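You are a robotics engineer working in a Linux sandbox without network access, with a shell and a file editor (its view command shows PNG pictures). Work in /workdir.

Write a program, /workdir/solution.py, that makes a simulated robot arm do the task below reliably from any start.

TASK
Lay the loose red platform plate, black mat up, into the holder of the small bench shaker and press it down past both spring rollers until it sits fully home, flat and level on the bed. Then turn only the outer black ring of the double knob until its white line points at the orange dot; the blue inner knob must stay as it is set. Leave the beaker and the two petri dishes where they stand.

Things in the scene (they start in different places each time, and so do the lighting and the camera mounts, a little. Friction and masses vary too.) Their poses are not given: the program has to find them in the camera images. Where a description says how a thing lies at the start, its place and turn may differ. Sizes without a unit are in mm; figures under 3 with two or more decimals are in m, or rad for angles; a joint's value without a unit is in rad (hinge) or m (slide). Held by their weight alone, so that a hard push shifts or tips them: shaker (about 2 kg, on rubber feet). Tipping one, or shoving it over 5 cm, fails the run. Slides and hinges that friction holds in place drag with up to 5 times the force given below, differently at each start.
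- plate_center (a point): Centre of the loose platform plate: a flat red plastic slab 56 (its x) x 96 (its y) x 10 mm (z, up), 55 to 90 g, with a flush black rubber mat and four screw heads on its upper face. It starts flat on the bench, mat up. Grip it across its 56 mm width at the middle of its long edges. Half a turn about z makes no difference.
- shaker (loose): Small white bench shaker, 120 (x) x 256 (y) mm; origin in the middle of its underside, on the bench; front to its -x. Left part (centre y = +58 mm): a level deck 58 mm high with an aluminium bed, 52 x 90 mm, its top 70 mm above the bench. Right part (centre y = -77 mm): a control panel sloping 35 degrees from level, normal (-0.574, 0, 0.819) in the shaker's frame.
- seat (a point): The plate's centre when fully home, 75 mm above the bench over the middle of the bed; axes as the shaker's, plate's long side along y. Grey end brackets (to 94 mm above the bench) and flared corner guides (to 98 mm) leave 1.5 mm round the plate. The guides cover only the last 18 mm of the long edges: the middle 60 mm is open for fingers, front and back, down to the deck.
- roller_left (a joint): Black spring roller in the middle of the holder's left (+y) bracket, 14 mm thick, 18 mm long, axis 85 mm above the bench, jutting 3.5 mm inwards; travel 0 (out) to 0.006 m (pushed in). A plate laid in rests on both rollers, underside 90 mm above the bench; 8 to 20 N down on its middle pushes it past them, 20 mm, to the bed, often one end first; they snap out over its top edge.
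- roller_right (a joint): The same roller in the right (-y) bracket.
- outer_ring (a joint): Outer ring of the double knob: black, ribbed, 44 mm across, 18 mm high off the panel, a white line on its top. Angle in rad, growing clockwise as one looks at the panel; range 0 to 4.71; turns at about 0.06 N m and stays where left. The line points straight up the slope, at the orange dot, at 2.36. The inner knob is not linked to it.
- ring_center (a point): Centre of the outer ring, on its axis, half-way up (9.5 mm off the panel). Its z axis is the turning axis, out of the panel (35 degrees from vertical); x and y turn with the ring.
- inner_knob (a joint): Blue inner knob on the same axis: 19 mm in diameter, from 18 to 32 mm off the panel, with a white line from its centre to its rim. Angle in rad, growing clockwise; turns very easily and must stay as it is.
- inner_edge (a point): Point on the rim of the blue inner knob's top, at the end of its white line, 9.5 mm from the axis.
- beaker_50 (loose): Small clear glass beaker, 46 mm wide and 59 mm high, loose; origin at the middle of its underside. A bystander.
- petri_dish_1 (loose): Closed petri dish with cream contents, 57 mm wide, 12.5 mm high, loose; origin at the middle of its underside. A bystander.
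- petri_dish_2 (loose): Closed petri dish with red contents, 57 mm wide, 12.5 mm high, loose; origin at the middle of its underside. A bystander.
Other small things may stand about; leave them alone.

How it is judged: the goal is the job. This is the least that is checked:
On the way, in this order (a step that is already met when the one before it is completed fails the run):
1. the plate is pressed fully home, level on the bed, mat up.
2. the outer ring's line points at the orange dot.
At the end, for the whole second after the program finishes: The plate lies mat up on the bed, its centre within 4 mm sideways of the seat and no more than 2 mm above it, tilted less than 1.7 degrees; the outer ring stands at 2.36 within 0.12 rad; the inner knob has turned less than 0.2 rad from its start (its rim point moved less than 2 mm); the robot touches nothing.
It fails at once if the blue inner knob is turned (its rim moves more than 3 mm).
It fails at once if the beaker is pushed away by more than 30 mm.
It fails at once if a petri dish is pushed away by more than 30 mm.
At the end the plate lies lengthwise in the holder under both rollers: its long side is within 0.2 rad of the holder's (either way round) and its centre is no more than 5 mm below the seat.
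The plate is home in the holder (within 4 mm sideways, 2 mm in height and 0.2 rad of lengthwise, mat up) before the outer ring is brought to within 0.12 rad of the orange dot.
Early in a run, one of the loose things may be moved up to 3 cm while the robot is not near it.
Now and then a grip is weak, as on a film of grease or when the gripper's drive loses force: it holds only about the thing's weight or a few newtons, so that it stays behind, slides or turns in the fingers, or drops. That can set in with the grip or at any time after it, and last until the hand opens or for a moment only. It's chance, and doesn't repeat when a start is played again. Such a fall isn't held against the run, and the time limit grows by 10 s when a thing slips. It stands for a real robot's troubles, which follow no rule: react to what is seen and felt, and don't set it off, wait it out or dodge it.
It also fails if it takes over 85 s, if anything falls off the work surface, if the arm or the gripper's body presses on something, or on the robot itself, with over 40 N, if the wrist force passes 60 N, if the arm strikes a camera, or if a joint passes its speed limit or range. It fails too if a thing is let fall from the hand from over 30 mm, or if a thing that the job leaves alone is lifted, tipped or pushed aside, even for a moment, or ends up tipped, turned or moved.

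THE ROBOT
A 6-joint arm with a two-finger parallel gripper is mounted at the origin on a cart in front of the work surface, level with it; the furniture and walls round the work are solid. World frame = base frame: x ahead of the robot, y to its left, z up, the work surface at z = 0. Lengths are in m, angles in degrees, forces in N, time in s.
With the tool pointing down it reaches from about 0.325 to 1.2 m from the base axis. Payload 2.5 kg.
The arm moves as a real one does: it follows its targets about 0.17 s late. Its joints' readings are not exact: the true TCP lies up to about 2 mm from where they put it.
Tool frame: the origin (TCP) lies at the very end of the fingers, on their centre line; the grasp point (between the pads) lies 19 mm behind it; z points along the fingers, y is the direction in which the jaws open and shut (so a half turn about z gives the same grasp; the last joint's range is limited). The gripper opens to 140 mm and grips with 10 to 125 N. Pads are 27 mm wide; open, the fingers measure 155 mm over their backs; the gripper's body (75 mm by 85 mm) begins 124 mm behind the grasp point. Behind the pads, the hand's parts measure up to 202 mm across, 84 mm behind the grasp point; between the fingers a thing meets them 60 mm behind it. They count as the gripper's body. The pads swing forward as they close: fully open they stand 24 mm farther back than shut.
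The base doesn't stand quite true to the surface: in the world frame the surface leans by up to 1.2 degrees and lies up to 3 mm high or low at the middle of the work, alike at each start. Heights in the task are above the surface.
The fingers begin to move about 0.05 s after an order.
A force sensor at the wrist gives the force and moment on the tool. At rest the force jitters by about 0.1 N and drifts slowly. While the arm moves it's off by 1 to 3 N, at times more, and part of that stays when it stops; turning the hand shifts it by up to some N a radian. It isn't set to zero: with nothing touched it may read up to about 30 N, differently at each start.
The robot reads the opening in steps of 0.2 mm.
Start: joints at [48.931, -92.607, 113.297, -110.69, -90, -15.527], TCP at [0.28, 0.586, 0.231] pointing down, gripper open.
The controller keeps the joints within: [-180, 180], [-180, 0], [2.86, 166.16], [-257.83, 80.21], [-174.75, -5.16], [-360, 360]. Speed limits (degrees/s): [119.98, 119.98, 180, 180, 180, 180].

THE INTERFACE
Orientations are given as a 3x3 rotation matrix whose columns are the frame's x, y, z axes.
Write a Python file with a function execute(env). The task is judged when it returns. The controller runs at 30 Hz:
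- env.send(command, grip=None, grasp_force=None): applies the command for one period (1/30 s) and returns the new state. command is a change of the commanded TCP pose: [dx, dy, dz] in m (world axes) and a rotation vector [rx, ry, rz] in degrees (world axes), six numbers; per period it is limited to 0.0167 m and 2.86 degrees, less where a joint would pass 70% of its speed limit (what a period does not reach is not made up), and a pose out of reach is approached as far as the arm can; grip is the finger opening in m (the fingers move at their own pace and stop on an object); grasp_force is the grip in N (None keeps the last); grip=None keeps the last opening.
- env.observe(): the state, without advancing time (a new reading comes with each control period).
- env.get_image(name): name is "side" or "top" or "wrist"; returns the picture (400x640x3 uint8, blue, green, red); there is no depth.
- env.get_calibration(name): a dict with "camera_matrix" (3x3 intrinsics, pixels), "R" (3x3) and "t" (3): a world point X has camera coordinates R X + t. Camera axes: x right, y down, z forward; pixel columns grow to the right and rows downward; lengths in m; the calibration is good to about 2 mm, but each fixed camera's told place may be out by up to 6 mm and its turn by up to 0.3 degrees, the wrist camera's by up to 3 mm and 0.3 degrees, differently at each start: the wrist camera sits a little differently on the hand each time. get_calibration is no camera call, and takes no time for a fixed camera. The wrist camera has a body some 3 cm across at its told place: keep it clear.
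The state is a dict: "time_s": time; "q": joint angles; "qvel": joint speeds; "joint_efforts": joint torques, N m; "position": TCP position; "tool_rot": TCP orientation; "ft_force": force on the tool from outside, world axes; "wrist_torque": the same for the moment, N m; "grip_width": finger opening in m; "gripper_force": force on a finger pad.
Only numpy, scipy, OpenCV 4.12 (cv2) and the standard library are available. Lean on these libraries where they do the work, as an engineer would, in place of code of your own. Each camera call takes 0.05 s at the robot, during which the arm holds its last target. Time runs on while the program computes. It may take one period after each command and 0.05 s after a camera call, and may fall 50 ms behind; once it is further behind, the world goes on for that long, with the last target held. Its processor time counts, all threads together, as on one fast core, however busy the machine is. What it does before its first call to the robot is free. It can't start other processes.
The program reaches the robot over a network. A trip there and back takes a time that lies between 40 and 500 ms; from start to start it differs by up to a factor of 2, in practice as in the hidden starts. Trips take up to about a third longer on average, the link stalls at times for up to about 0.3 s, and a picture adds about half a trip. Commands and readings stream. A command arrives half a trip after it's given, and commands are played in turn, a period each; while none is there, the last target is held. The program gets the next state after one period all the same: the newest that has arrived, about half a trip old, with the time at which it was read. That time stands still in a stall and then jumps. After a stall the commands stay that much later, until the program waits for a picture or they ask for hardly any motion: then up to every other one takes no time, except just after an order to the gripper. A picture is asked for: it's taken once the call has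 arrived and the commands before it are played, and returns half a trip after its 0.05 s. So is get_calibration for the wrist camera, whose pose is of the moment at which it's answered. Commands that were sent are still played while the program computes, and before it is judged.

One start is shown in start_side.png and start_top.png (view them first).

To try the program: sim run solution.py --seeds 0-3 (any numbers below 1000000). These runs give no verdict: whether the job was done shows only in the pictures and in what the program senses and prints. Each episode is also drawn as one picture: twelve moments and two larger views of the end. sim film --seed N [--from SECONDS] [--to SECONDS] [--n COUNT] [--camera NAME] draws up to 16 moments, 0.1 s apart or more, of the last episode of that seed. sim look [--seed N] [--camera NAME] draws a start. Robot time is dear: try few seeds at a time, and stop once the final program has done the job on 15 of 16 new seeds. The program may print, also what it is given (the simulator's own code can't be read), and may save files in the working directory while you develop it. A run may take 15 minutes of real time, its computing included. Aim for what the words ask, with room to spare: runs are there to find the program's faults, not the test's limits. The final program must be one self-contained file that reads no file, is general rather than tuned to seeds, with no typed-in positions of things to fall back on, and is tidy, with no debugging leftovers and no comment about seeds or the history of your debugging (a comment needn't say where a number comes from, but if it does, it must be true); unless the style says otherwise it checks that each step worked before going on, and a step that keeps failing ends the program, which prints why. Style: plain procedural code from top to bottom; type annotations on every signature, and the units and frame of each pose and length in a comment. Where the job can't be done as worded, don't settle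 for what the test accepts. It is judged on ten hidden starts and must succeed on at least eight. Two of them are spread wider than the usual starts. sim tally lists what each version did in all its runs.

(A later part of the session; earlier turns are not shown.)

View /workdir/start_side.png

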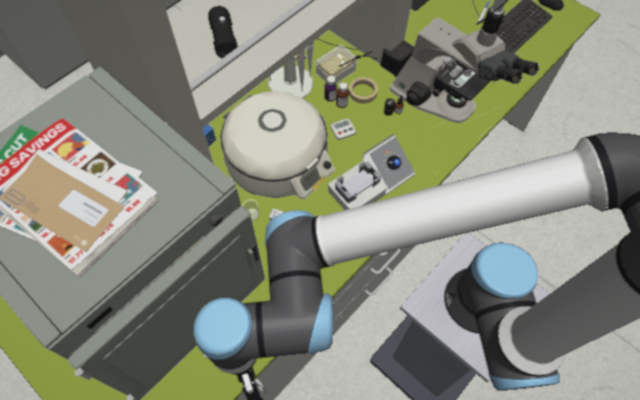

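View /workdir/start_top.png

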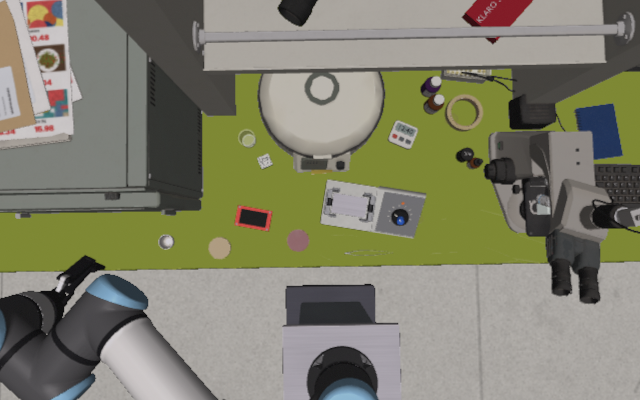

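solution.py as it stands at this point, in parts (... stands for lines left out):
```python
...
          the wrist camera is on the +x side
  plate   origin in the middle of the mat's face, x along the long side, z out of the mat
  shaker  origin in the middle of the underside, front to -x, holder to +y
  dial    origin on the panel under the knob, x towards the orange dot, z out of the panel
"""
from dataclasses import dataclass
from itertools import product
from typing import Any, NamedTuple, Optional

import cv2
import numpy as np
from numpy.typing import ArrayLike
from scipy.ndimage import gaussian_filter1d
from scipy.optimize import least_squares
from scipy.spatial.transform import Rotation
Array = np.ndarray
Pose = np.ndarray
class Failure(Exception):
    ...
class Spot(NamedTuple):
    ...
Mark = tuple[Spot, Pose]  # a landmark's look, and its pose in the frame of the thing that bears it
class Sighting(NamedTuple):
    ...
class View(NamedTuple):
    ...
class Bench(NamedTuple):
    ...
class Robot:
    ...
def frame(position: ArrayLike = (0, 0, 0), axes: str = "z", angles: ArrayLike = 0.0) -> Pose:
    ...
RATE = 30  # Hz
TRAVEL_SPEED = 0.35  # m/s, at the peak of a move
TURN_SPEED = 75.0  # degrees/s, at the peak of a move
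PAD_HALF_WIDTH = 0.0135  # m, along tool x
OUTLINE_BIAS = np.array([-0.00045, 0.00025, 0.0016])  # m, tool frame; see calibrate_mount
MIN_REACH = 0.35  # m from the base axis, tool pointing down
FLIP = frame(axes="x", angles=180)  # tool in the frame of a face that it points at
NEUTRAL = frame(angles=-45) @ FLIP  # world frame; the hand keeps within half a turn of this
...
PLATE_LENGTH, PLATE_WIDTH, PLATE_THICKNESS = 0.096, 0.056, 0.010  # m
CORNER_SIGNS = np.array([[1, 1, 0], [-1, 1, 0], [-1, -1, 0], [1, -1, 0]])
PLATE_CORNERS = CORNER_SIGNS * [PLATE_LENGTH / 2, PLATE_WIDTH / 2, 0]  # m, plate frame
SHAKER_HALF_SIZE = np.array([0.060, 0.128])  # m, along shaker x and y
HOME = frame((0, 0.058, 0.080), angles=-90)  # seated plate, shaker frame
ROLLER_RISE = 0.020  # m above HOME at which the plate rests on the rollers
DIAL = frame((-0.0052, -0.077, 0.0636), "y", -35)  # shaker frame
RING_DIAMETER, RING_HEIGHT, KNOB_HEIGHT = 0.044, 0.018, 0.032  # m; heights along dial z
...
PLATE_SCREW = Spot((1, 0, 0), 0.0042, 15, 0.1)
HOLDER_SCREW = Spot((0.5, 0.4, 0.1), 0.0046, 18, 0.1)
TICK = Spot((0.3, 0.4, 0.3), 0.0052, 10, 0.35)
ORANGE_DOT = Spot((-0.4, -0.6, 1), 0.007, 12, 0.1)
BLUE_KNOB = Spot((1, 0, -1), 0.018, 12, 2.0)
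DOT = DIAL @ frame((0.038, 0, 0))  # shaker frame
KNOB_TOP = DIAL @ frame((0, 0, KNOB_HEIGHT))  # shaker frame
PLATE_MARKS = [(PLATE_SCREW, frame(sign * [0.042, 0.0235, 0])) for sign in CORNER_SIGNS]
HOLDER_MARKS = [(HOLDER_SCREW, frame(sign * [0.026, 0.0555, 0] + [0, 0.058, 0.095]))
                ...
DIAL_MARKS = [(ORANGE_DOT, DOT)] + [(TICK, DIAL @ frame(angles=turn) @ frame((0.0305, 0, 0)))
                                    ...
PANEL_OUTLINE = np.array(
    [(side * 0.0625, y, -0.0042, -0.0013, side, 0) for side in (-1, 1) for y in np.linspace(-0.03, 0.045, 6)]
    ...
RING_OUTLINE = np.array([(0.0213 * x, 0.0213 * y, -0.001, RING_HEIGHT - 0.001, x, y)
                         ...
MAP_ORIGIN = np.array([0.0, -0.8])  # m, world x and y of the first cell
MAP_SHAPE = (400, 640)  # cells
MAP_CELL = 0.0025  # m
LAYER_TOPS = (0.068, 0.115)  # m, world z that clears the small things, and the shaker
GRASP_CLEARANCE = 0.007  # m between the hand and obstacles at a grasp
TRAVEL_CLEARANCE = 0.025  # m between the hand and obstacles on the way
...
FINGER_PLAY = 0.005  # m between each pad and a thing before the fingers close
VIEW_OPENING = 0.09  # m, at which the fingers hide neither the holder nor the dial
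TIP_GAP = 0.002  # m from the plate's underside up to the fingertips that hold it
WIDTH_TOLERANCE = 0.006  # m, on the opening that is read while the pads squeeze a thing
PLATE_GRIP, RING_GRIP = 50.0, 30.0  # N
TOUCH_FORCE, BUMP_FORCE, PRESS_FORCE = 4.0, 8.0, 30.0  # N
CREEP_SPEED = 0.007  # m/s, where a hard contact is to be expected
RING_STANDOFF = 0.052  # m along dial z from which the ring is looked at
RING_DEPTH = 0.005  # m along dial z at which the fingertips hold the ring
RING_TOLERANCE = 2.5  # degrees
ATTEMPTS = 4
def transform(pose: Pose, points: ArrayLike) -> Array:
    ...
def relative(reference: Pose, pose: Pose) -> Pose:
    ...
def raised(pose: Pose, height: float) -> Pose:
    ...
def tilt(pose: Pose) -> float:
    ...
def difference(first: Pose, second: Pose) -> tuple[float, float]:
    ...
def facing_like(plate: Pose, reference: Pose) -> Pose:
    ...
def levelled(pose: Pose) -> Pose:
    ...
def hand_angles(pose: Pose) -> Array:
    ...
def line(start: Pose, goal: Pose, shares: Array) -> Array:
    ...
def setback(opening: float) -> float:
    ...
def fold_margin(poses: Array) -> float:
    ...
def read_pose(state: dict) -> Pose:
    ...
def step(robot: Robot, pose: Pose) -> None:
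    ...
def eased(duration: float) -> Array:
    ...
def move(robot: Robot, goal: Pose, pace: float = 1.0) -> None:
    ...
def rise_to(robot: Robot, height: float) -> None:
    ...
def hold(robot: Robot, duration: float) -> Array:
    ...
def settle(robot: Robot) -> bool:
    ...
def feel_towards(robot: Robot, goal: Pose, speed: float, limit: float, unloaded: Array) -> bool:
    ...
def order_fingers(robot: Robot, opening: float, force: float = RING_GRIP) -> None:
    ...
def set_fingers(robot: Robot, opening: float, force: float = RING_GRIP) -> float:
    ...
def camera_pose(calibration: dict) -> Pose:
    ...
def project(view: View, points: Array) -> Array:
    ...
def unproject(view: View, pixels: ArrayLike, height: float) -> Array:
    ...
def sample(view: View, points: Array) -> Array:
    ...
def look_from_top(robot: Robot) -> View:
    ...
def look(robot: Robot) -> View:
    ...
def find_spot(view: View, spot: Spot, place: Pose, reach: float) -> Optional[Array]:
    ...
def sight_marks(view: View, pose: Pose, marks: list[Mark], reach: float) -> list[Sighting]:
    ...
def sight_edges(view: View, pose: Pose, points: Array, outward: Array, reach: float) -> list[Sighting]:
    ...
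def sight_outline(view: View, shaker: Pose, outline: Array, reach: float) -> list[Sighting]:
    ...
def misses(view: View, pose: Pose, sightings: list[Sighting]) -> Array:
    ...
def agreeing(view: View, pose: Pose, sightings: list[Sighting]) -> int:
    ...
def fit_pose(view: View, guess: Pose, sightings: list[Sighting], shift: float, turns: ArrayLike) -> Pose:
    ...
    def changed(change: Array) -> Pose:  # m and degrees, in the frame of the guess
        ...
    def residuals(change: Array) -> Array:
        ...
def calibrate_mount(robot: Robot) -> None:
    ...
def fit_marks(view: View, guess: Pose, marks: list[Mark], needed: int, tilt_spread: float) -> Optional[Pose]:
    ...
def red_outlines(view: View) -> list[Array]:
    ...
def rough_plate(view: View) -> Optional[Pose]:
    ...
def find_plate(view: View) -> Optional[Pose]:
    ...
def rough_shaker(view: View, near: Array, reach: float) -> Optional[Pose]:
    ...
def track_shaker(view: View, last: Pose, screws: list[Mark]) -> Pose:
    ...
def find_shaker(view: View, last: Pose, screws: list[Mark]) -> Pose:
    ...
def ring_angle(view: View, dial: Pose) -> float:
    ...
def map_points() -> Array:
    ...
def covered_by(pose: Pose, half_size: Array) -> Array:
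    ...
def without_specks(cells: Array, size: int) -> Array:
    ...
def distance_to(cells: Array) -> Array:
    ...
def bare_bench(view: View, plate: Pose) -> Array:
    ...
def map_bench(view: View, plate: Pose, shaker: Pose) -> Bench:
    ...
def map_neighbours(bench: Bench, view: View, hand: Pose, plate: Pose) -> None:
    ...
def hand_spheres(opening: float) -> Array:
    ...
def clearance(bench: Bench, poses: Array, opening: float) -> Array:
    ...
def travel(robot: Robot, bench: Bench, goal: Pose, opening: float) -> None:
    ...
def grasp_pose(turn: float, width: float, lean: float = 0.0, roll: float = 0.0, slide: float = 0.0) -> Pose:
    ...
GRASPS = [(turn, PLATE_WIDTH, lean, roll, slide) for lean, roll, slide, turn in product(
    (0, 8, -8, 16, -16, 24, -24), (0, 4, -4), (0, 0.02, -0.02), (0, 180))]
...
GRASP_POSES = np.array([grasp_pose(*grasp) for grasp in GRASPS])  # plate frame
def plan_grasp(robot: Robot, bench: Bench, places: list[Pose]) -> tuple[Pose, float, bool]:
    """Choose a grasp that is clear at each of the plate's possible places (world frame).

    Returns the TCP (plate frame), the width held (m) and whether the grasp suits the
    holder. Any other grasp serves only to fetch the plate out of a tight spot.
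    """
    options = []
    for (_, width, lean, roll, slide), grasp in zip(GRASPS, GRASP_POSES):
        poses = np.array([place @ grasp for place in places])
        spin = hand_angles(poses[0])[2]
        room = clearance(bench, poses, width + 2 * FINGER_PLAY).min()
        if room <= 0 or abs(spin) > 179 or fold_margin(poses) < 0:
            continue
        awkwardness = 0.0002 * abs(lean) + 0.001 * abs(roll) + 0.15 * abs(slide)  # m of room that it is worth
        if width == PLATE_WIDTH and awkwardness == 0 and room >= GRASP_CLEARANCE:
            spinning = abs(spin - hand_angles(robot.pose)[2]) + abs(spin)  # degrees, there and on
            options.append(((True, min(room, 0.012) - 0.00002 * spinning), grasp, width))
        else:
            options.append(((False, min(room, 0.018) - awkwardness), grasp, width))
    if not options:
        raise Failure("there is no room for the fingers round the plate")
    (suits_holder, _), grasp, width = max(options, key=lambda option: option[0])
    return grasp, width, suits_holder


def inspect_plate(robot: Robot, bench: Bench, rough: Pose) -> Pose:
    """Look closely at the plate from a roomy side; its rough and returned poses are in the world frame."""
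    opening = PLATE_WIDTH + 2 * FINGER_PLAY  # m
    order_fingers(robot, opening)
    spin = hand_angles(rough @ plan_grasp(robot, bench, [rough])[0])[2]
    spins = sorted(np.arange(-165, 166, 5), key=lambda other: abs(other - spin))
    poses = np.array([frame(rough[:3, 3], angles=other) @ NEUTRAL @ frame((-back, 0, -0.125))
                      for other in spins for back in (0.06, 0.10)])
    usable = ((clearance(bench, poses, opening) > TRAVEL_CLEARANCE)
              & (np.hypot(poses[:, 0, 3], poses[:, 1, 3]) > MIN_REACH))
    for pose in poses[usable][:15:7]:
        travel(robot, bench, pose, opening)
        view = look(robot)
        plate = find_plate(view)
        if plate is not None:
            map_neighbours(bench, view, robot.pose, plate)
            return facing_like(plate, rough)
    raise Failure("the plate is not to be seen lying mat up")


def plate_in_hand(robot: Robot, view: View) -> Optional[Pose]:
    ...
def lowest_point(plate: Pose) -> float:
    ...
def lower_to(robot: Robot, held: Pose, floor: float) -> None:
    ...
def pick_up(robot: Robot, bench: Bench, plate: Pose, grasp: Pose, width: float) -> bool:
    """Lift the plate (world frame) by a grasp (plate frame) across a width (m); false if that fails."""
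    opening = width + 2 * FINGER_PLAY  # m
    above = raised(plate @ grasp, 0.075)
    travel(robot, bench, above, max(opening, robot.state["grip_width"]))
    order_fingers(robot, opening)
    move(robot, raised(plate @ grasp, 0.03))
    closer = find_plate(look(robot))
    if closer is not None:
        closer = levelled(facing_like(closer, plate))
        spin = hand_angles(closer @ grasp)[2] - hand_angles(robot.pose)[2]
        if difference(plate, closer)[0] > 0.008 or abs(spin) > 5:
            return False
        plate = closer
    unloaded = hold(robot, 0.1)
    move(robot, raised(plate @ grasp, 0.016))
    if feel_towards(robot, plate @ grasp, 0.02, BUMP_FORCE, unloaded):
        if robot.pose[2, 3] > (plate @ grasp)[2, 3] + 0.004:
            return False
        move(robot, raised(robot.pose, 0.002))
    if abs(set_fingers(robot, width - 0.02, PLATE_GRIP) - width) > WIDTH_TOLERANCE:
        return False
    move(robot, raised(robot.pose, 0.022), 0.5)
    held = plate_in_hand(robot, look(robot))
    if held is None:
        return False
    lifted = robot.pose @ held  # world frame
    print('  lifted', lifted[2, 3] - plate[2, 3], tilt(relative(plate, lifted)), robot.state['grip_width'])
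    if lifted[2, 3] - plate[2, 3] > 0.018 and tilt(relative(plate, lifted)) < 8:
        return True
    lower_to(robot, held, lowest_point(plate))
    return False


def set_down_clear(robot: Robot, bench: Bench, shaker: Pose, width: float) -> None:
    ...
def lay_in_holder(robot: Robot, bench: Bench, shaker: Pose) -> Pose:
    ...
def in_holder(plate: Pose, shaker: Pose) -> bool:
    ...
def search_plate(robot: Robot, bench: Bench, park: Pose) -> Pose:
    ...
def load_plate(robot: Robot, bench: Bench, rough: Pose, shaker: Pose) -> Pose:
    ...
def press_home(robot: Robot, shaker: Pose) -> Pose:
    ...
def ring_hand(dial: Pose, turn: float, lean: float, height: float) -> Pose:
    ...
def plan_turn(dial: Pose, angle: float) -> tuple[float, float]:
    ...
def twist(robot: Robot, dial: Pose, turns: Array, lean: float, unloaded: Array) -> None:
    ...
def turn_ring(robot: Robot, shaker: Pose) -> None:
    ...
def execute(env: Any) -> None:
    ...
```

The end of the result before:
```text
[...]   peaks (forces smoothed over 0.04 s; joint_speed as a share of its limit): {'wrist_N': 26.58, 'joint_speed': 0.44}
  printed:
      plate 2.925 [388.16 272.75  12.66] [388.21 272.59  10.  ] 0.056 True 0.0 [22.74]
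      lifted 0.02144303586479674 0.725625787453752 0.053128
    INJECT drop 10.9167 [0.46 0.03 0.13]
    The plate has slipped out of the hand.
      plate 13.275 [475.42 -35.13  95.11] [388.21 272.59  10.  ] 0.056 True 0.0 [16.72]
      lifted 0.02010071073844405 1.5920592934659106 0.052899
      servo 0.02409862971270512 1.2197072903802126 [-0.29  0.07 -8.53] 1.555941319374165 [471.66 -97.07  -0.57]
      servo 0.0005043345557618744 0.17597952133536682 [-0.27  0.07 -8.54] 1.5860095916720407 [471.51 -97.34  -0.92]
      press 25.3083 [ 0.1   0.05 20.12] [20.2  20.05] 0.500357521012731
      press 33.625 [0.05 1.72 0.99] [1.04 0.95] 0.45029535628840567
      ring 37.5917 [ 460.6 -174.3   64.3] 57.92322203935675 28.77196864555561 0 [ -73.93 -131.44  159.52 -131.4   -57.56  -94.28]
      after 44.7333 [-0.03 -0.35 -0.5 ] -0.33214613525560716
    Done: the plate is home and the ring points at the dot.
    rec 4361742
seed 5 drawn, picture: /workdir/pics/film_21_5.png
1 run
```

```bash
cd /workdir; cat > e7.py <<'E'
exec(open('ed.py').read())
s=re.sub(r"^ *print\('  .*\n","",s,flags=re.M)
rep("from typing","from operator import itemgetter\nfrom typing")
rep("key=lambda option: option[0]","key=itemgetter(0)")
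rep("""    spins = sorted(np.arange(-165, 166, 5), key=lambda other: abs(other - spin))
""","""    spins = np.arange(-165, 166, 5)  # degrees from NEUTRAL
    spins = spins[np.argsort(np.abs(spins - spin))]
""")
rep("""        poses = np.array([place @ grasp for place in places])
        spin = hand_angles(poses[0])[2]
""","""        spin = hand_angles(places[0] @ grasp)[2]
        if abs(spin) > 178:  # keep off the end of the hand's range; the pads square the plate up
            grasp = frame(angles=-2 * np.sign(spin)) @ grasp
        poses = np.array([place @ grasp for place in places])
""")
rep("room <= 0 or abs(spin) > 179 or","room <= 0 or")
rep("""    if closer is not None:
        closer = levelled(facing_like(closer, plate))
        spin = hand_angles(closer @ grasp)[2] - hand_angles(robot.pose)[2]
        if difference(plate, closer)[0] > 0.008 or abs(spin) > 5:
            return False
        plate = closer
""","""    if closer is None:
        return False
    closer = levelled(facing_like(closer, plate))
    spin = hand_angles(closer @ grasp)[2] - hand_angles(robot.pose)[2]
    if difference(plate, closer)[0] > 0.006 or abs(spin) > 5:  # it has been moved
        return False
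    plate = closer
""")
open('solution.py','w').write(s)
E
python3 e7.py; python3 off2.py; awk 'length>110{print FILENAME": "FNR": "length}' solution.py; sed -n '1,130p;300,900p' solution.py > /tmp/a.txt; head -c 29000 /tmp/a.txt
```

```bash
tail -c +29001 /tmp/a.txt; wc /workdir/solution.py
```

```text
16 5 room 5 (0, 0.056, 0, 4, 0) True [457.5  77.7]
19 2 room 5 (180, 0.056, 0, 0, 0.02) True [496.4 273.9]
Counter({True: 514, False: 62})
solution.py: 386: 112
solution.py: 404: 111
solution.py: 553: 122
solution.py: 638: 113
solution.py: 695: 111
"""Seat the platform plate in the shaker's holder, then turn the outer ring to the dot.

Lengths are in m, angles in degrees, forces in N and times in s. A pose is a 4x4
matrix that maps an object's frame into the frame its comment names. The frames:
  world   the robot's base: x ahead, y left, z up, the bench near z = 0
  tool    origin at the end of the shut fingers, z along them, y across the jaws;
          the wrist camera is on the +x side
  plate   origin in the middle of the mat's face, x along the long side, z out of the mat
  shaker  origin in the middle of the underside, front to -x, holder to +y
  dial    origin on the panel under the knob, x towards the orange dot, z out of the panel
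"""
from dataclasses import dataclass
from itertools import product
from operator import itemgetter
from typing import Any, NamedTuple, Optional

import cv2
import numpy as np
from numpy.typing import ArrayLike
from scipy.ndimage import gaussian_filter1d
from scipy.optimize import least_squares
from scipy.spatial.transform import Rotation

Array = np.ndarray
Pose = np.ndarray


class Failure(Exception):
    """A step that cannot be completed; the message says why."""


class Spot(NamedTuple):
    """The look of a small landmark that stands out from its surroundings."""
    colour: tuple[float, float, float]  # weights of blue, green and red
    radius: float  # m, of a circle that lies just outside it
    contrast: float  # grey levels, the least that counts as seen
    noise: float  # pixels, the usual error of its centre


Mark = tuple[Spot, Pose]  # a landmark's look, and its pose in the frame of the thing that bears it


class Sighting(NamedTuple):
    """A point of a thing, and where it appears along one direction of a picture."""
    point: Array  # m, in the thing's frame
    pixel: Array
    direction: Array  # unit vector in the picture
    noise: float  # pixels


class View(NamedTuple):
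    image: Array  # blue, green, red, as floats
    lens: Array  # 3x3 intrinsics, pixels
    camera: Pose  # world frame


class Bench(NamedTuple):
    """Grids over the world's x (rows) and y (columns), in cells of MAP_CELL."""
    inland: Array  # m to the edge of the bench
    distance: Array  # m to the nearest obstacle, one grid for each layer of height


@dataclass
class Robot:
    env: Any
    state: dict  # the newest reading
    pose: Pose  # commanded TCP, world frame
    lens: Array  # wrist camera's intrinsics, pixels
    mount: Pose  # wrist camera, tool frame


def frame(position: ArrayLike = (0, 0, 0), axes: str = "z", angles: ArrayLike = 0.0) -> Pose:
    """Pose at a position (m), turned by Euler angles (degrees) in scipy's notation."""
    pose = np.eye(4)
    pose[:3, :3] = Rotation.from_euler(axes, angles, degrees=True).as_matrix()
    pose[:3, 3] = position
    return pose


# The robot.
RATE = 30  # Hz
TRAVEL_SPEED = 0.35  # m/s, at the peak of a move
TURN_SPEED = 75.0  # degrees/s, at the peak of a move
PAD_HALF_WIDTH = 0.0135  # m, along tool x
OUTLINE_BIAS = np.array([-0.00045, 0.00025, 0.0016])  # m, tool frame; see calibrate_mount
MIN_REACH = 0.35  # m from the base axis, tool pointing down
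FLIP = frame(axes="x", angles=180)  # tool in the frame of a face that it points at
NEUTRAL = frame(angles=-45) @ FLIP  # world frame; the hand keeps within half a turn of this

# The plate and the shaker.
PLATE_LENGTH, PLATE_WIDTH, PLATE_THICKNESS = 0.096, 0.056, 0.010  # m
CORNER_SIGNS = np.array([[1, 1, 0], [-1, 1, 0], [-1, -1, 0], [1, -1, 0]])
PLATE_CORNERS = CORNER_SIGNS * [PLATE_LENGTH / 2, PLATE_WIDTH / 2, 0]  # m, plate frame
SHAKER_HALF_SIZE = np.array([0.060, 0.128])  # m, along shaker x and y
HOME = frame((0, 0.058, 0.080), angles=-90)  # seated plate, shaker frame
ROLLER_RISE = 0.020  # m above HOME at which the plate rests on the rollers
DIAL = frame((-0.0052, -0.077, 0.0636), "y", -35)  # shaker frame
RING_DIAMETER, RING_HEIGHT, KNOB_HEIGHT = 0.044, 0.018, 0.032  # m; heights along dial z

# Landmarks.
PLATE_SCREW = Spot((1, 0, 0), 0.0042, 15, 0.1)
HOLDER_SCREW = Spot((0.5, 0.4, 0.1), 0.0046, 18, 0.1)
TICK = Spot((0.3, 0.4, 0.3), 0.0052, 10, 0.35)
ORANGE_DOT = Spot((-0.4, -0.6, 1), 0.007, 12, 0.1)
BLUE_KNOB = Spot((1, 0, -1), 0.018, 12, 2.0)
DOT = DIAL @ frame((0.038, 0, 0))  # shaker frame
KNOB_TOP = DIAL @ frame((0, 0, KNOB_HEIGHT))  # shaker frame
PLATE_MARKS = [(PLATE_SCREW, frame(sign * [0.042, 0.0235, 0])) for sign in CORNER_SIGNS]
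HOLDER_MARKS = [(HOLDER_SCREW, frame(sign * [0.026, 0.0555, 0] + [0, 0.058, 0.095]))
                for sign in CORNER_SIGNS]
DIAL_MARKS = [(ORANGE_DOT, DOT)] + [(TICK, DIAL @ frame(angles=turn) @ frame((0.0305, 0, 0)))
                                    for turn in range(-135, 136, 30)]
# Dark outlines on a light ground: (x, y, lowest z, highest z; m, dial frame; outward x, outward y).
PANEL_OUTLINE = np.array(
    [(side * 0.0625, y, -0.0042, -0.0013, side, 0) for side in (-1, 1) for y in np.linspace(-0.03, 0.045, 6)]
    + [(x, 0.0529, -0.0042, -0.0013, 0, 1) for x in np.linspace(-0.055, 0.055, 8)])
RING_OUTLINE = np.array([(0.0213 * x, 0.0213 * y, -0.001, RING_HEIGHT - 0.001, x, y)
                         for x, y in (frame(angles=turn)[:2, 0] for turn in range(0, 360, 14))])

# The obstacle map.
MAP_ORIGIN = np.array([0.0, -0.8])  # m, world x and y of the first cell
MAP_SHAPE = (400, 640)  # cells
MAP_CELL = 0.0025  # m
LAYER_TOPS = (0.068, 0.115)  # m, world z that clears the small things, and the shaker
GRASP_CLEARANCE = 0.007  # m between the hand and obstacles at a grasp
TRAVEL_CLEARANCE = 0.025  # m between the hand and obstacles on the way

# Handling.
FINGER_PLAY = 0.005  # m between each pad and a thing before the fingers close
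VIEW_OPENING = 0.09  # m, at which the fingers hide neither the holder nor the dial
def order_fingers(robot: Robot, opening: float, force: float = RING_GRIP) -> None:
    """Start the fingers towards an opening (m) with a force (N)."""
    robot.state = robot.env.send(np.zeros(6), grip=opening, grasp_force=force)


def set_fingers(robot: Robot, opening: float, force: float = RING_GRIP) -> float:
    """Drive the fingers to an opening (m) or onto a thing; returns the opening (m) reached."""
    order_fingers(robot, opening, force)
    closing = opening < robot.state["grip_width"]
    pressing = 0  # periods for which the pads have borne on something
    for _ in range(2 * RATE):
        pressing = pressing + 1 if closing and robot.state["gripper_force"] > 0.5 * force else 0
        if abs(robot.state["grip_width"] - opening) < 0.001 or pressing > 5:
            break
        step(robot, robot.pose)
    return robot.state["grip_width"]


# ---------------------------------------------------------------- cameras

def camera_pose(calibration: dict) -> Pose:
    """The camera (world frame) of a calibration."""
    pose = frame(calibration["t"])
    pose[:3, :3] = calibration["R"]
    return np.linalg.inv(pose)


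def project(view: View, points: Array) -> Array:
    """Pixels of points (m, world frame)."""
    rays = transform(np.linalg.inv(view.camera), points) @ view.lens.T
    return rays[..., :2] / rays[..., 2:]


def unproject(view: View, pixels: ArrayLike, height: float) -> Array:
    """Points (m, world frame) seen at pixels, on the level plane at a world z (m)."""
    rays = np.insert(np.asarray(pixels, float), 2, 1, axis=-1) @ np.linalg.inv(view.lens).T
    rays = rays @ view.camera[:3, :3].T
    return view.camera[:3, 3] + rays * (height - view.camera[2, 3]) / rays[..., 2:]


def sample(view: View, points: Array) -> Array:
    """Colours at a 2-D grid of points (m, world frame)."""
    pixels = project(view, points).astype(np.float32)
    return cv2.remap(view.image, pixels, None, cv2.INTER_CUBIC, borderMode=cv2.BORDER_REPLICATE)


def look_from_top(robot: Robot) -> View:
    calibration = robot.env.get_calibration("top")
    image = robot.env.get_image("top").astype(np.float32)
    return View(image, np.asarray(calibration["camera_matrix"]), camera_pose(calibration))


def look(robot: Robot) -> View:
    """A wrist picture, taken once the arm has come to rest in free space."""
    if not settle(robot):
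        robot.pose = read_pose(robot.state)
    image = robot.env.get_image("wrist").astype(np.float32)
    return View(image, robot.lens, robot.pose @ robot.mount)


# ---------------------------------------------------------------- perception

def find_spot(view: View, spot: Spot, place: Pose, reach: float) -> Optional[Array]:
    """A landmark's centre (m, world frame) in the xy plane of a world pose, within a reach (m)."""
    rim = 10  # cells in the spot's radius
    cell = spot.radius / rim  # m
    span = np.arange(-int(reach / cell) - rim, int(reach / cell) + rim + 1) * cell
    grid = transform(place, np.stack([*np.meshgrid(span, span), np.zeros((len(span),) * 2)], axis=-1))
    level = cv2.GaussianBlur(sample(view, grid) @ np.float32(spot.colour), (0, 0), 1.2)
    blank = np.zeros((2 * rim + 1,) * 2, np.uint8)
    surround = cv2.dilate(level, cv2.circle(blank.copy(), (rim, rim), rim, 1))
    _, contrast, _, (column, row) = cv2.minMaxLoc((level - surround)[rim:-rim, rim:-rim])
    if contrast < spot.contrast:
        return None
    window = np.s_[row:row + 2 * rim + 1, column:column + 2 * rim + 1]
    weights = np.maximum(level[window] - surround[row + rim, column + rim] - 0.2 * contrast, 0)
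    weights *= cv2.circle(blank, (rim, rim), rim - 1, 1, cv2.FILLED)
    return np.tensordot(weights, grid[window], 2) / weights.sum()


def sight_marks(view: View, pose: Pose, marks: list[Mark], reach: float) -> list[Sighting]:
    """Two sightings for each landmark seen within a reach (m) of where a thing's world pose puts it."""
    sightings = []
    for spot, place in marks:
        centre = find_spot(view, spot, pose @ place, reach)
        if centre is not None:
            sightings += [Sighting(place[:3, 3], project(view, centre), axis, spot.noise) for axis in np.eye(2)]
    return sightings


def sight_edges(view: View, pose: Pose, points: Array, outward: Array, reach: float) -> list[Sighting]:
    """Sightings of dark-to-light edges within a reach (m) of where a thing's world pose puts them.

    The points on the edges (m) and the unit vectors from dark to light are in the thing's frame.
    """
    offsets = np.arange(-reach, reach, 0.00005)  # m
    scans = transform(pose, points[:, None] + offsets[:, None] * outward[:, None])
    slopes = gaussian_filter1d(sample(view, scans).mean(axis=2), 8, axis=1, order=1, mode="nearest")
    sightings = []
    for point, away, pixels, slope in zip(points, outward, project(view, scans), slopes):
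        peak = slope.argmax()
        if slope[peak] > 0.3 and 5 < peak < len(offsets) - 5:  # grey levels from one offset to the next
            along = project(view, transform(pose, point + 0.001 * np.cross(away, (0, 0, 1))))
            along -= project(view, transform(pose, point))
            sightings.append(Sighting(point, pixels[peak], along[::-1] * [1, -1] / np.linalg.norm(along), 0.3))
    return sightings


def sight_outline(view: View, shaker: Pose, outline: Array, reach: float) -> list[Sighting]:
    """Sightings of an outline on the dial within a reach (m); the shaker is in the world frame."""
    outward = np.insert(outline[:, 4:], 2, 0, axis=1)
    camera = relative(shaker @ DIAL, view.camera)[:2, 3]  # m, dial frame
    side_seen = np.sum((camera - outline[:, :2]) * outline[:, 4:], axis=1) > 0
    points = np.column_stack([outline[:, :2], np.where(side_seen, outline[:, 2], outline[:, 3])])
    return [sighting._replace(point=transform(DIAL, sighting.point))
            for sighting in sight_edges(view, shaker @ DIAL, points, outward, reach)]


def misses(view: View, pose: Pose, sightings: list[Sighting]) -> Array:
    """By how many times its noise each sighting disagrees with a thing's world pose."""
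    if not sightings:
        return np.zeros(0)
    points, pixels, directions, noise = map(np.array, zip(*sightings))
    return np.sum((project(view, transform(pose, points)) - pixels) * directions, axis=1) / noise


def agreeing(view: View, pose: Pose, sightings: list[Sighting]) -> int:
    """The number of sightings that agree with a thing's world pose."""
    return int(np.sum(np.abs(misses(view, pose, sightings)) < 4))


def fit_pose(view: View, guess: Pose, sightings: list[Sighting], shift: float, turns: ArrayLike) -> Pose:
    """The world pose that best explains a thing's sightings; those that miss by far count little.

    It is expected within about a shift (m) and turns (degrees about x, y and z) of the guess.
    """
    spread = np.concatenate([[shift] * 3, turns])

    def changed(change: Array) -> Pose:  # m and degrees, in the frame of the guess
        return guess @ frame(change[:3], "xyz", change[3:])

    def residuals(change: Array) -> Array:
        return np.concatenate([2 * np.arcsinh(misses(view, changed(change), sightings) / 2), change / spread])

    fit = least_squares(residuals, np.zeros(6), x_scale=[0.001] * 3 + [1] * 3, ftol=1e-5, max_nfev=40)
    return changed(fit.x)


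def calibrate_mount(robot: Robot) -> None:
    """Correct the wrist camera's place on the hand from the outline of the fingertips.

    The outline misplaces the camera by a steady OUTLINE_BIAS, which was measured by
    touching the shaker's bed and by spinning the hand over the knob.
    """
    view = look(robot)
    half, tip = robot.state["grip_width"] / 2, -setback(robot.state["grip_width"])  # m
    # Points (m) on the fingertips' inner and near edges, and the way out of the finger; tool frame.
    edges = [((x, side * half, tip), (0, -side, 0))
             for side in (-1, 1) for x in np.linspace(-0.009, 0.009, 7)]
    edges += [((PAD_HALF_WIDTH, side * (half + y), tip), (1, 0, 0))
              for side in (-1, 1) for y in (0.003, 0.004, 0.005)]
    points, outward = np.array(edges).transpose(1, 0, 2)
    hand = robot.pose  # the TCP as the camera sees it, world frame
    for reach in (0.006, 0.003, 0.002):  # m
        sightings = sight_edges(view, hand, points, outward, reach)
        hand = fit_pose(view, robot.pose, sightings, 0.005, (0.01, 0.01, 0.01))
    if agreeing(view, hand, sightings) < 0.7 * len(points):
        raise Failure("the fingertips are not where the wrist camera should see them")
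    robot.mount = frame(-OUTLINE_BIAS) @ relative(hand, view.camera)


def fit_marks(view: View, guess: Pose, marks: list[Mark], needed: int, tilt_spread: float) -> Optional[Pose]:
    """A thing's world pose from its landmarks; None unless the needed number of them agree.

    The guess (world frame) must be good to a few mm, and its tilt to about tilt_spread (degrees).
    """
    pose = guess
    for reach in (0.007, 0.003):  # m
        sightings = sight_marks(view, pose, marks, reach)
        if len(sightings) < 2 * needed:
            return None
        pose = fit_pose(view, guess, sightings, 0.02, (tilt_spread, tilt_spread, 10))
    return pose if agreeing(view, pose, sightings) >= 2 * needed else None


def red_outlines(view: View) -> list[Array]:
    """Convex outlines (pixels) of the red frames round a dark middle, the largest first."""
    blue, green, red = cv2.split(view.image)
    mask = (red - np.maximum(blue, green) > 0.25 * red + 5).astype(np.uint8)
    contours, _ = cv2.findContours(mask, cv2.RETR_EXTERNAL, cv2.CHAIN_APPROX_SIMPLE)
    outlines = []
    for hull in sorted(map(cv2.convexHull, contours), key=cv2.contourArea, reverse=True):
        if cv2.contourArea(hull) < 300:
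            break
        inside = cv2.fillConvexPoly(np.zeros_like(mask), hull, 1) > 0
        if np.mean(red[inside] < 0.6 * np.median(red[inside & (mask > 0)])) > 0.2:
            outlines.append(hull)
    return outlines


def rough_plate(view: View) -> Optional[Pose]:
    """The plate (world frame) from its outline, taking it to lie on the bench."""
    for outline in red_outlines(view):
        points = unproject(view, outline[:, 0], PLATE_THICKNESS)
        centre, size, angle = cv2.minAreaRect(np.float32(points[:, :2]))
        if np.allclose(sorted(size), (PLATE_WIDTH, PLATE_LENGTH), atol=0.012):
            return frame((*centre, PLATE_THICKNESS), angles=angle + (90 if size[0] < size[1] else 0))
    return None


def find_plate(view: View) -> Optional[Pose]:
    """The plate (world frame), mat up at any height, from its outline and screws in a wrist view."""
    for outline in red_outlines(view):
        if len(outline) < 4:
            continue
        corners = cv2.approxPolyN(outline.astype(np.float32), 4).reshape(-1, 2)
        points = unproject(view, corners, 0.0)
        sides = points - np.roll(points, -1, axis=0)
        if np.cross(sides[0], sides[1])[2] < 0:
            points, corners = points[::-1], corners[::-1]
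        if np.linalg.norm(points[0] - points[1]) < np.linalg.norm(points[1] - points[2]):
            points, corners = np.roll(points, 1, axis=0), np.roll(corners, 1, axis=0)
        length = points[0] - points[1]
        guess = frame(points.mean(axis=0), angles=np.degrees(np.arctan2(length[1], length[0])))
        sightings = [Sighting(point, pixel, axis, 1.5)
                     for point, pixel in zip(PLATE_CORNERS, corners) for axis in np.eye(2)]
        plate = fit_marks(view, fit_pose(view, guess, sightings, 0.2, (8, 8, 10)), PLATE_MARKS, 4, 10)
        if plate is not None:
            return plate
    return None


def rough_shaker(view: View, near: Array, reach: float) -> Optional[Pose]:
    """The shaker (world frame) from its knob and dot, the knob within a reach (m) of a world point."""
    knob = find_spot(view, BLUE_KNOB, frame((*near[:2], KNOB_TOP[2, 3])), reach)
    if knob is None:
        return None
    spacing = DOT[0, 3] - KNOB_TOP[0, 3]  # m, along shaker x
    dot = find_spot(view, ORANGE_DOT, frame((*knob[:2], DOT[2, 3])), spacing + 0.01)
    if dot is None or abs(np.linalg.norm(dot - knob) - spacing) > 0.012:
        return None
    heading = np.degrees(np.arctan2(dot[1] - knob[1], dot[0] - knob[0]))
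    return frame(dot, angles=heading) @ frame(-DOT[:3, 3])


def track_shaker(view: View, last: Pose, screws: list[Mark]) -> Pose:
    """Refine the shaker's world pose, last known to about 3 mm, from all that a wrist view shows of it.

    Glare may blot out any of the cues but the ring's outline. Give only screws that are not covered.
    """
    shaker = last
    for reach in (0.004, 0.002):  # m
        ring = sight_outline(view, shaker, RING_OUTLINE, reach)
        others = sight_outline(view, shaker, PANEL_OUTLINE, reach) + sight_marks(view, shaker, DIAL_MARKS + screws, reach)
        ring = [sighting._replace(noise=0.6) for sighting in ring]  # pixels, for its ribs
        shaker = fit_pose(view, last, ring + others, 0.003, (0.4, 0.4, 1.0))
    if agreeing(view, shaker, ring) < len(RING_OUTLINE) / 2:
        raise Failure("the wrist camera has lost sight of the ring")
    return shaker


def find_shaker(view: View, last: Pose, screws: list[Mark]) -> Pose:
    """The shaker (world frame) in a view from above the holder, within 5 cm of its last world pose."""
    for guess in (levelled(last), rough_shaker(view, (last @ KNOB_TOP)[:3, 3], 0.06)):
        shaker = None if guess is None else fit_marks(view, guess, DIAL_MARKS, 7, 0.4)
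        if shaker is not None and find_spot(view, ORANGE_DOT, shaker @ DOT, 0.002) is not None:
            return track_shaker(view, shaker, screws)
    raise Failure("the wrist camera cannot make out the shaker")


def ring_angle(view: View, dial: Pose) -> float:
    """Degrees about dial z from the orange dot to the ring's white line; dial in the world frame."""
    angles = np.arange(-150.0, 150.0, 0.5)
    turn, radius = np.meshgrid(np.radians(angles), np.linspace(0.0145, 0.0195, 6))  # rad, m
    grid = np.stack([radius * np.cos(turn), radius * np.sin(turn), np.full_like(turn, RING_HEIGHT)], -1)
    level = sample(view, transform(dial, grid)).min(axis=2)
    level -= np.median(level)
    peak = level.min(axis=0).argmax()
    if level[:, peak].min() < 15:
        raise Failure("the ring's white line is not to be seen")
    profile = level.mean(axis=0)
    weights = np.maximum(profile - profile[peak] / 2, 0) * (np.abs(angles - angles[peak]) < 15)
    return float(np.average(angles, weights=weights))


# ---------------------------------------------------------------- obstacles

def map_points() -> Array:
    """The centre (m, world frame) of each map cell, on the bench."""
    cells = np.moveaxis(np.indices(MAP_SHAPE), 0, -1)
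    return np.insert(MAP_ORIGIN + cells * MAP_CELL, 2, 0, axis=-1)


def covered_by(pose: Pose, half_size: Array) -> Array:
    """The map cells within half sizes (m) along the x and y of a thing's world pose."""
    return np.all(np.abs(transform(np.linalg.inv(pose), map_points())[..., :2]) < half_size, axis=-1)


def without_specks(cells: Array, size: int) -> Array:
    """The cells of a mask that belong to patches at least a size (cells) across."""
    return cv2.morphologyEx(np.uint8(cells), cv2.MORPH_OPEN, np.ones((size, size))) > 0


def distance_to(cells: Array) -> Array:
    """Distance (m) from each map cell to the edge of the nearest cell of a mask."""
    return (cv2.distanceTransform(np.uint8(~cells), cv2.DIST_L2, cv2.DIST_MASK_5) - 0.5) * MAP_CELL


def bare_bench(view: View, plate: Pose) -> Array:
    """The map cells in which a view shows only the green bench, or the plate (world frame)."""
    blue, green, red = cv2.split(sample(view, map_points()))
    bare = (green - blue > 0.35 * green) & (green > 0.95 * red)
    usual = cv2.medianBlur(np.uint8(np.where(bare, green, np.median(green[bare])).clip(0, 255)), 41)
    bare &= np.abs(green - usual) < 0.12 * usual
    return without_specks(bare | covered_by(plate, PLATE_CORNERS[0, :2] + 0.007), 5)


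def map_bench(view: View, plate: Pose, shaker: Pose) -> Bench:
    """Map what stands on the bench, from the top view; plate and shaker in the world frame.

    Small things count as high as the beaker, and big ones as higher than the hand.
    """
    bare = np.uint8(bare_bench(view, plate))
    surface = cv2.fillConvexPoly(np.zeros_like(bare), cv2.convexHull(cv2.findNonZero(bare)), 1) > 0
    things = without_specks(surface & (bare == 0), 5)
    on_shaker = things & covered_by(shaker, SHAKER_HALF_SIZE + 0.025)
    _, labels, stats, _ = cv2.connectedComponentsWithStats(np.uint8(without_specks(things & ~on_shaker, 9)))
    big = (labels > 0) & (stats[labels, cv2.CC_STAT_AREA] * MAP_CELL ** 2 > 0.012)  # m^2
    holder = covered_by(shaker @ HOME, np.array([0.065, 0.045]))
    panel = covered_by(shaker @ frame(DIAL[:3, 3]), np.array([0.07, 0.07]))
    layers = (things, big | holder | panel, big)
    return Bench(distance_to(~surface), np.array([distance_to(layer) for layer in layers]))


def map_neighbours(bench: Bench, view: View, hand: Pose, plate: Pose) -> None:
    """Add to the map what a wrist view shows beside the plate; TCP and plate in the world frame."""
    tips_row = project(view, transform(hand, [PAD_HALF_WIDTH, 0, 0]))[1]
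    rows = project(view, map_points())[..., 1]
    near = covered_by(plate, np.array([0.08, 0.06])) & (bench.inland > 0.02) & (rows > 0) & (rows < tips_row - 5)
    things = without_specks(near & ~bare_bench(view, plate), 5)
    if things.any():
        bench.distance[0] = np.minimum(bench.distance[0], distance_to(things))


def hand_spheres(opening: float) -> Array:
    """Spheres (x, y, z, radius; m, tool frame) that cover the hand at an opening (m)."""
    half, tip = opening / 2, -setback(opening)
    spheres = [(0.082, -0.012, -0.224, 0.025)]  # camera
    spheres += [(0, 0, z, 0.048) for z in (-0.16, -0.2)]  # gripper's body
    spheres += [(0, 0, z, 0.06) for z in (-0.27, -0.34, -0.41)]  # wrist
    for x, side in product((-0.01, 0, 0.01), (-1, 1)):
        spheres += [(x, side * (half + 0.004), tip - z, 0.004) for z in (0.004, 0.03, 0.055)]  # finger
        spheres += [(x, side * (half + 0.021), tip - z, 0.011) for z in (0.087, 0.115, 0.145)]  # linkage
    return np.array(spheres)


def clearance(bench: Bench, poses: Array, opening: float) -> Array:
    """Sideways room (m) round the hand at each TCP pose (world frame), at an opening (m)."""
    spheres = hand_spheres(opening)
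    centres = spheres[:, :3] @ poses[:, :3, :3].transpose(0, 2, 1) + poses[:, None, :3, 3]
    cells = np.clip(np.rint((centres[..., :2] - MAP_ORIGIN) / MAP_CELL), 0, np.array(MAP_SHAPE) - 1)
    rows, columns = np.moveaxis(cells.astype(int), -1, 0)
    layers = np.searchsorted(LAYER_TOPS, centres[..., 2] - spheres[:, 3])
    return (bench.distance[layers, rows, columns] - spheres[:, 3]).min(axis=1)


def travel(robot: Robot, bench: Bench, goal: Pose, opening: float) -> None:
    """Go to a TCP pose (world frame) with an opening (m), by a detour if the straight way is tight."""
    start, shares = robot.pose, np.linspace(0, 1, 25)
    needed = min(TRAVEL_CLEARANCE, clearance(bench, np.array([start, goal]), opening).min() - 0.003)
    if clearance(bench, line(start, goal, shares), opening).min() >= needed:
        move(robot, goal)
        return
    points = map_points()[::16, ::16].reshape(-1, 3)
    points = points[np.linalg.norm(points, axis=1) > MIN_REACH]
    points[:, 2] = max(start[2, 3], goal[2, 3])
    lengths = sum(np.linalg.norm(points - end[:3, 3], axis=1) for end in (start, goal))
    for point, via in product(points[np.argsort(lengths)[:120]], line(start, goal, np.array([0.5, 1, 0]))):
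        via[:3, 3] = point
        poses = np.concatenate([line(start, via, shares), line(via, goal, shares)])
        if clearance(bench, poses, opening).min() >= needed:
            move(robot, via)
            move(robot, goal)
            return
    raise Failure("there is no clear way for the hand")


# ---------------------------------------------------------------- the plate

def grasp_pose(turn: float, width: float, lean: float = 0.0, roll: float = 0.0, slide: float = 0.0) -> Pose:
    """TCP (plate frame) that holds the plate across a width (m), turned about plate z (degrees).

    The hand may lean about the jaws' axis and roll about its own x (degrees), and may
    slide (m) along the edges that it holds.
    """
    dip = np.abs(np.sin(np.radians([lean, roll]))) @ [PAD_HALF_WIDTH, width / 2]  # m, of the lowest pad corner
    tips = frame(angles=turn) @ frame((slide, 0, TIP_GAP + dip - PLATE_THICKNESS), "YX", (lean, roll))
    return tips @ FLIP @ frame((0, 0, setback(width)))


# The grasps to choose from, as (turn, width, lean, roll, slide); the first two suit the holder.
GRASPS = [(turn, PLATE_WIDTH, lean, roll, slide) for lean, roll, slide, turn in product(
    (0, 8, -8, 16, -16, 24, -24), (0, 4, -4), (0, 0.02, -0.02), (0, 180))]
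GRASPS += [(turn, PLATE_LENGTH, lean, 0, slide) for lean, slide, turn in product(
    (0, 8, -8, 16, -16, 24, -24), (0, 0.012, -0.012), (90, -90))]
GRASP_POSES = np.array([grasp_pose(*grasp) for grasp in GRASPS])  # plate frame


def plan_grasp(robot: Robot, bench: Bench, places: list[Pose]) -> tuple[Pose, float, bool]:
    """Choose a grasp that is clear at each of the plate's possible places (world frame).

    Returns the TCP (plate frame), the width held (m) and whether the grasp suits the
    holder. Any other grasp serves only to fetch the plate out of a tight spot.
    """
    options = []
    for (_, width, lean, roll, slide), grasp in zip(GRASPS, GRASP_POSES):
        spin = hand_angles(places[0] @ grasp)[2]
        if abs(spin) > 178:  # keep off the end of the hand's range; the pads square the plate up
            grasp = frame(angles=-2 * np.sign(spin)) @ grasp
        poses = np.array([place @ grasp for place in places])
        room = clearance(bench, poses, width + 2 * FINGER_PLAY).min()
        if room <= 0 or fold_margin(poses) < 0:
            continue
        awkwardness = 0.0002 * abs(lean) + 0.001 * abs(roll) + 0.15 * abs(slide)  # m of room that it is worth
        if width == PLATE_WIDTH and awkwardness == 0 and room >= GRASP_CLEARANCE:
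            spinning = abs(spin - hand_angles(robot.pose)[2]) + abs(spin)  # degrees, there and on
            options.append(((True, min(room, 0.012) - 0.00002 * spinning), grasp, width))
        else:
            options.append(((False, min(room, 0.018) - awkwardness), grasp, width))
    if not options:
        raise Failure("there is no room for the fingers round the plate")
    (suits_holder, _), grasp, width = max(options, key=itemgetter(0))
    return grasp, width, suits_holder


def inspect_plate(robot: Robot, bench: Bench, rough: Pose) -> Pose:
    """Look closely at the plate from a roomy side; its rough and returned poses are in the world frame."""
    opening = PLATE_WIDTH + 2 * FINGER_PLAY  # m
    order_fingers(robot, opening)
    spin = hand_angles(rough @ plan_grasp(robot, bench, [rough])[0])[2]
    spins = np.arange(-165, 166, 5)  # degrees from NEUTRAL
    spins = spins[np.argsort(np.abs(spins - spin))]
    p
```

```text
oses = np.array([frame(rough[:3, 3], angles=other) @ NEUTRAL @ frame((-back, 0, -0.125))
                      for other in spins for back in (0.06, 0.10)])
    usable = ((clearance(bench, poses, opening) > TRAVEL_CLEARANCE)
              & (np.hypot(poses[:, 0, 3], poses[:, 1, 3]) > MIN_REACH))
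    for pose in poses[usable][:15:7]:
        travel(robot, bench, pose, opening)
        view = look(robot)
        plate = find_plate(view)
        if plate is not None:
            map_neighbours(bench, view, robot.pose, plate)
            return facing_like(plate, rough)
    raise Failure("the plate is not to be seen lying mat up")


def plate_in_hand(robot: Robot, view: View) -> Optional[Pose]:
    """The held plate (tool frame), or None if it is not between the fingers."""
    plate = find_plate(view) if robot.state["grip_width"] > PLATE_WIDTH - WIDTH_TOLERANCE else None
    if plate is None or difference(robot.pose, plate)[0] > 0.035:
        return None
    return relative(robot.pose, facing_like(plate, robot.pose))


def lowest_point(plate: Pose) -> float:
    """World z (m) of the lowest corner of the plate (world frame)."""
    return float(transform(plate, PLATE_CORNERS - [0, 0, PLATE_THICKNESS])[:, 2].min())


def lower_to(robot: Robot, held: Pose, floor: float) -> None:
    """Lower the held plate (tool frame) until it touches down at about a world z (m)."""
    unloaded = hold(robot, 0.1)
    drop = lowest_point(robot.pose @ held) - floor  # m
    if drop > 0.006:
        move(robot, raised(robot.pose, 0.006 - drop))
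    feel_towards(robot, raised(robot.pose, -min(drop, 0.006)), CREEP_SPEED, TOUCH_FORCE, unloaded)


def pick_up(robot: Robot, bench: Bench, plate: Pose, grasp: Pose, width: float) -> bool:
    """Lift the plate (world frame) by a grasp (plate frame) across a width (m); false if that fails."""
    opening = width + 2 * FINGER_PLAY  # m
    above = raised(plate @ grasp, 0.075)
    travel(robot, bench, above, max(opening, robot.state["grip_width"]))
    order_fingers(robot, opening)
    move(robot, raised(plate @ grasp, 0.03))
    closer = find_plate(look(robot))
    if closer is None:
        return False
    closer = levelled(facing_like(closer, plate))
    spin = hand_angles(closer @ grasp)[2] - hand_angles(robot.pose)[2]
    if difference(plate, closer)[0] > 0.006 or abs(spin) > 5:  # it has been moved
        return False
    plate = closer
    unloaded = hold(robot, 0.1)
    move(robot, raised(plate @ grasp, 0.016))
    if feel_towards(robot, plate @ grasp, 0.02, BUMP_FORCE, unloaded):
        if robot.pose[2, 3] > (plate @ grasp)[2, 3] + 0.004:
            return False
        move(robot, raised(robot.pose, 0.002))
    if abs(set_fingers(robot, width - 0.02, PLATE_GRIP) - width) > WIDTH_TOLERANCE:
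        return False
    move(robot, raised(robot.pose, 0.022), 0.5)
    held = plate_in_hand(robot, look(robot))
    if held is None:
        return False
    lifted = robot.pose @ held  # world frame
    if lifted[2, 3] - plate[2, 3] > 0.018 and tilt(relative(plate, lifted)) < 8:
        return True
    lower_to(robot, held, lowest_point(plate))
    return False


def set_down_clear(robot: Robot, bench: Bench, shaker: Pose, width: float) -> None:
    """Lay the plate, held across a width (m), on a roomy patch of bench near the shaker (world frame)."""
    points = map_points()
    room = np.minimum.reduce([bench.distance[0] - 0.07, bench.distance[1] - 0.09,
                              bench.distance[2] - 0.10, bench.inland - 0.07])  # m
    way = sum(np.linalg.norm(points - end[:3, 3], axis=-1) for end in (robot.pose, robot.pose, shaker))
    patch = points.reshape(-1, 3)[np.argmax(np.minimum(room, 0.01) - 0.02 * way)]  # m, world frame
    rise_to(robot, LAYER_TOPS[1] + 0.005)
    above = robot.pose.copy()
    above[:2, 3] = patch[:2]
    travel(robot, bench, above, width)
    held = plate_in_hand(robot, look(robot))
    if held is not None:
        lower_to(robot, held, 0.0)


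def lay_in_holder(robot: Robot, bench: Bench, shaker: Pose) -> Pose:
    """Carry the held plate over the holder and lower it onto the rollers, still holding it.

    Takes and returns the shaker's world pose. It breaks off if the plate slips badly.
    """
    hover = 0.034  # m above home, just clear of the guides
    grasp = grasp_pose(0, PLATE_WIDTH)  # TCP, plate frame
    rise_to(robot, LAYER_TOPS[1] + 0.005)
    travel(robot, bench, shaker @ raised(HOME, 0.06) @ grasp, PLATE_WIDTH)
    for _ in range(ATTEMPTS):
        view = look(robot)
        held = plate_in_hand(robot, view)
        if held is None:
            print("The plate has slipped out of the hand.")
            return shaker
        if tilt(FLIP @ held) > 15:
            print("The plate has turned in the hand.")
            set_down_clear(robot, bench, shaker, PLATE_WIDTH)
            return shaker
        shaker = find_shaker(view, shaker, HOLDER_MARKS[2:])  # the plate covers the left bracket
        grasp = np.linalg.inv(held)
        goal = shaker @ raised(HOME, hover) @ grasp  # TCP, world frame
        distance, turn = difference(robot.pose, goal)
        move(robot, goal)
        if distance < 0.002 and turn < 2:
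            break
    unloaded = hold(robot, 0.2)
    feel_towards(robot, shaker @ raised(HOME, ROLLER_RISE) @ grasp, CREEP_SPEED, TOUCH_FORCE, unloaded)
    return shaker


def in_holder(plate: Pose, shaker: Pose) -> bool:
    """Whether the plate lies between the holder's brackets and guides; both in the world frame."""
    offset = relative(shaker @ HOME, facing_like(plate, shaker @ HOME))
    along, across, rise = offset[:3, 3]  # m
    skew, roll = np.degrees(np.arcsin([offset[1, 0], offset[2, 1]]))
    return bool(abs(along) < 0.0025 and abs(across) < 0.004 and -0.005 < rise < ROLLER_RISE + 0.004
                and abs(skew) < 4 and abs(roll) < 4)


def search_plate(robot: Robot, bench: Bench, park: Pose) -> Pose:
    """Find the plate (world frame) again: under the hand, or else with the top camera.

    park is a TCP pose (world frame) at which the arm leaves the top camera's view free.
    """
    plate = find_plate(look(robot))
    if plate is not None:
        return plate
    rough = rough_plate(look_from_top(robot))
    if rough is None:
        travel(robot, bench, park, robot.state["grip_width"])
        rough = rough_plate(look_from_top(robot))
    if rough is None:
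        raise Failure("the plate is lost, or does not lie mat up")
    return inspect_plate(robot, bench, rough)


def load_plate(robot: Robot, bench: Bench, rough: Pose, shaker: Pose) -> Pose:
    """Bring the plate from its rough place into the holder; returns the shaker (all world frame)."""
    park = robot.pose
    plate = inspect_plate(robot, bench, rough)
    # A small shift from the top view may be that camera's error, which the map shares.
    other_places = [rough] if difference(plate, rough)[0] < 0.010 else []
    for _ in range(ATTEMPTS + 1):
        plate = levelled(plate)
        layers = np.maximum([0, 1, 2], 2 if lowest_point(plate) > 0.04 else 0)  # it may lie on the shaker
        around = Bench(bench.inland, bench.distance[layers])
        grasp, width, suits_holder = plan_grasp(robot, around, [plate, *other_places])
        if not pick_up(robot, around, plate, grasp, width):
            print("The plate did not come up with the hand.")
        elif suits_holder:
            shaker = lay_in_holder(robot, bench, shaker)
        else:
 1035  6734 50301 /workdir/solution.py
```

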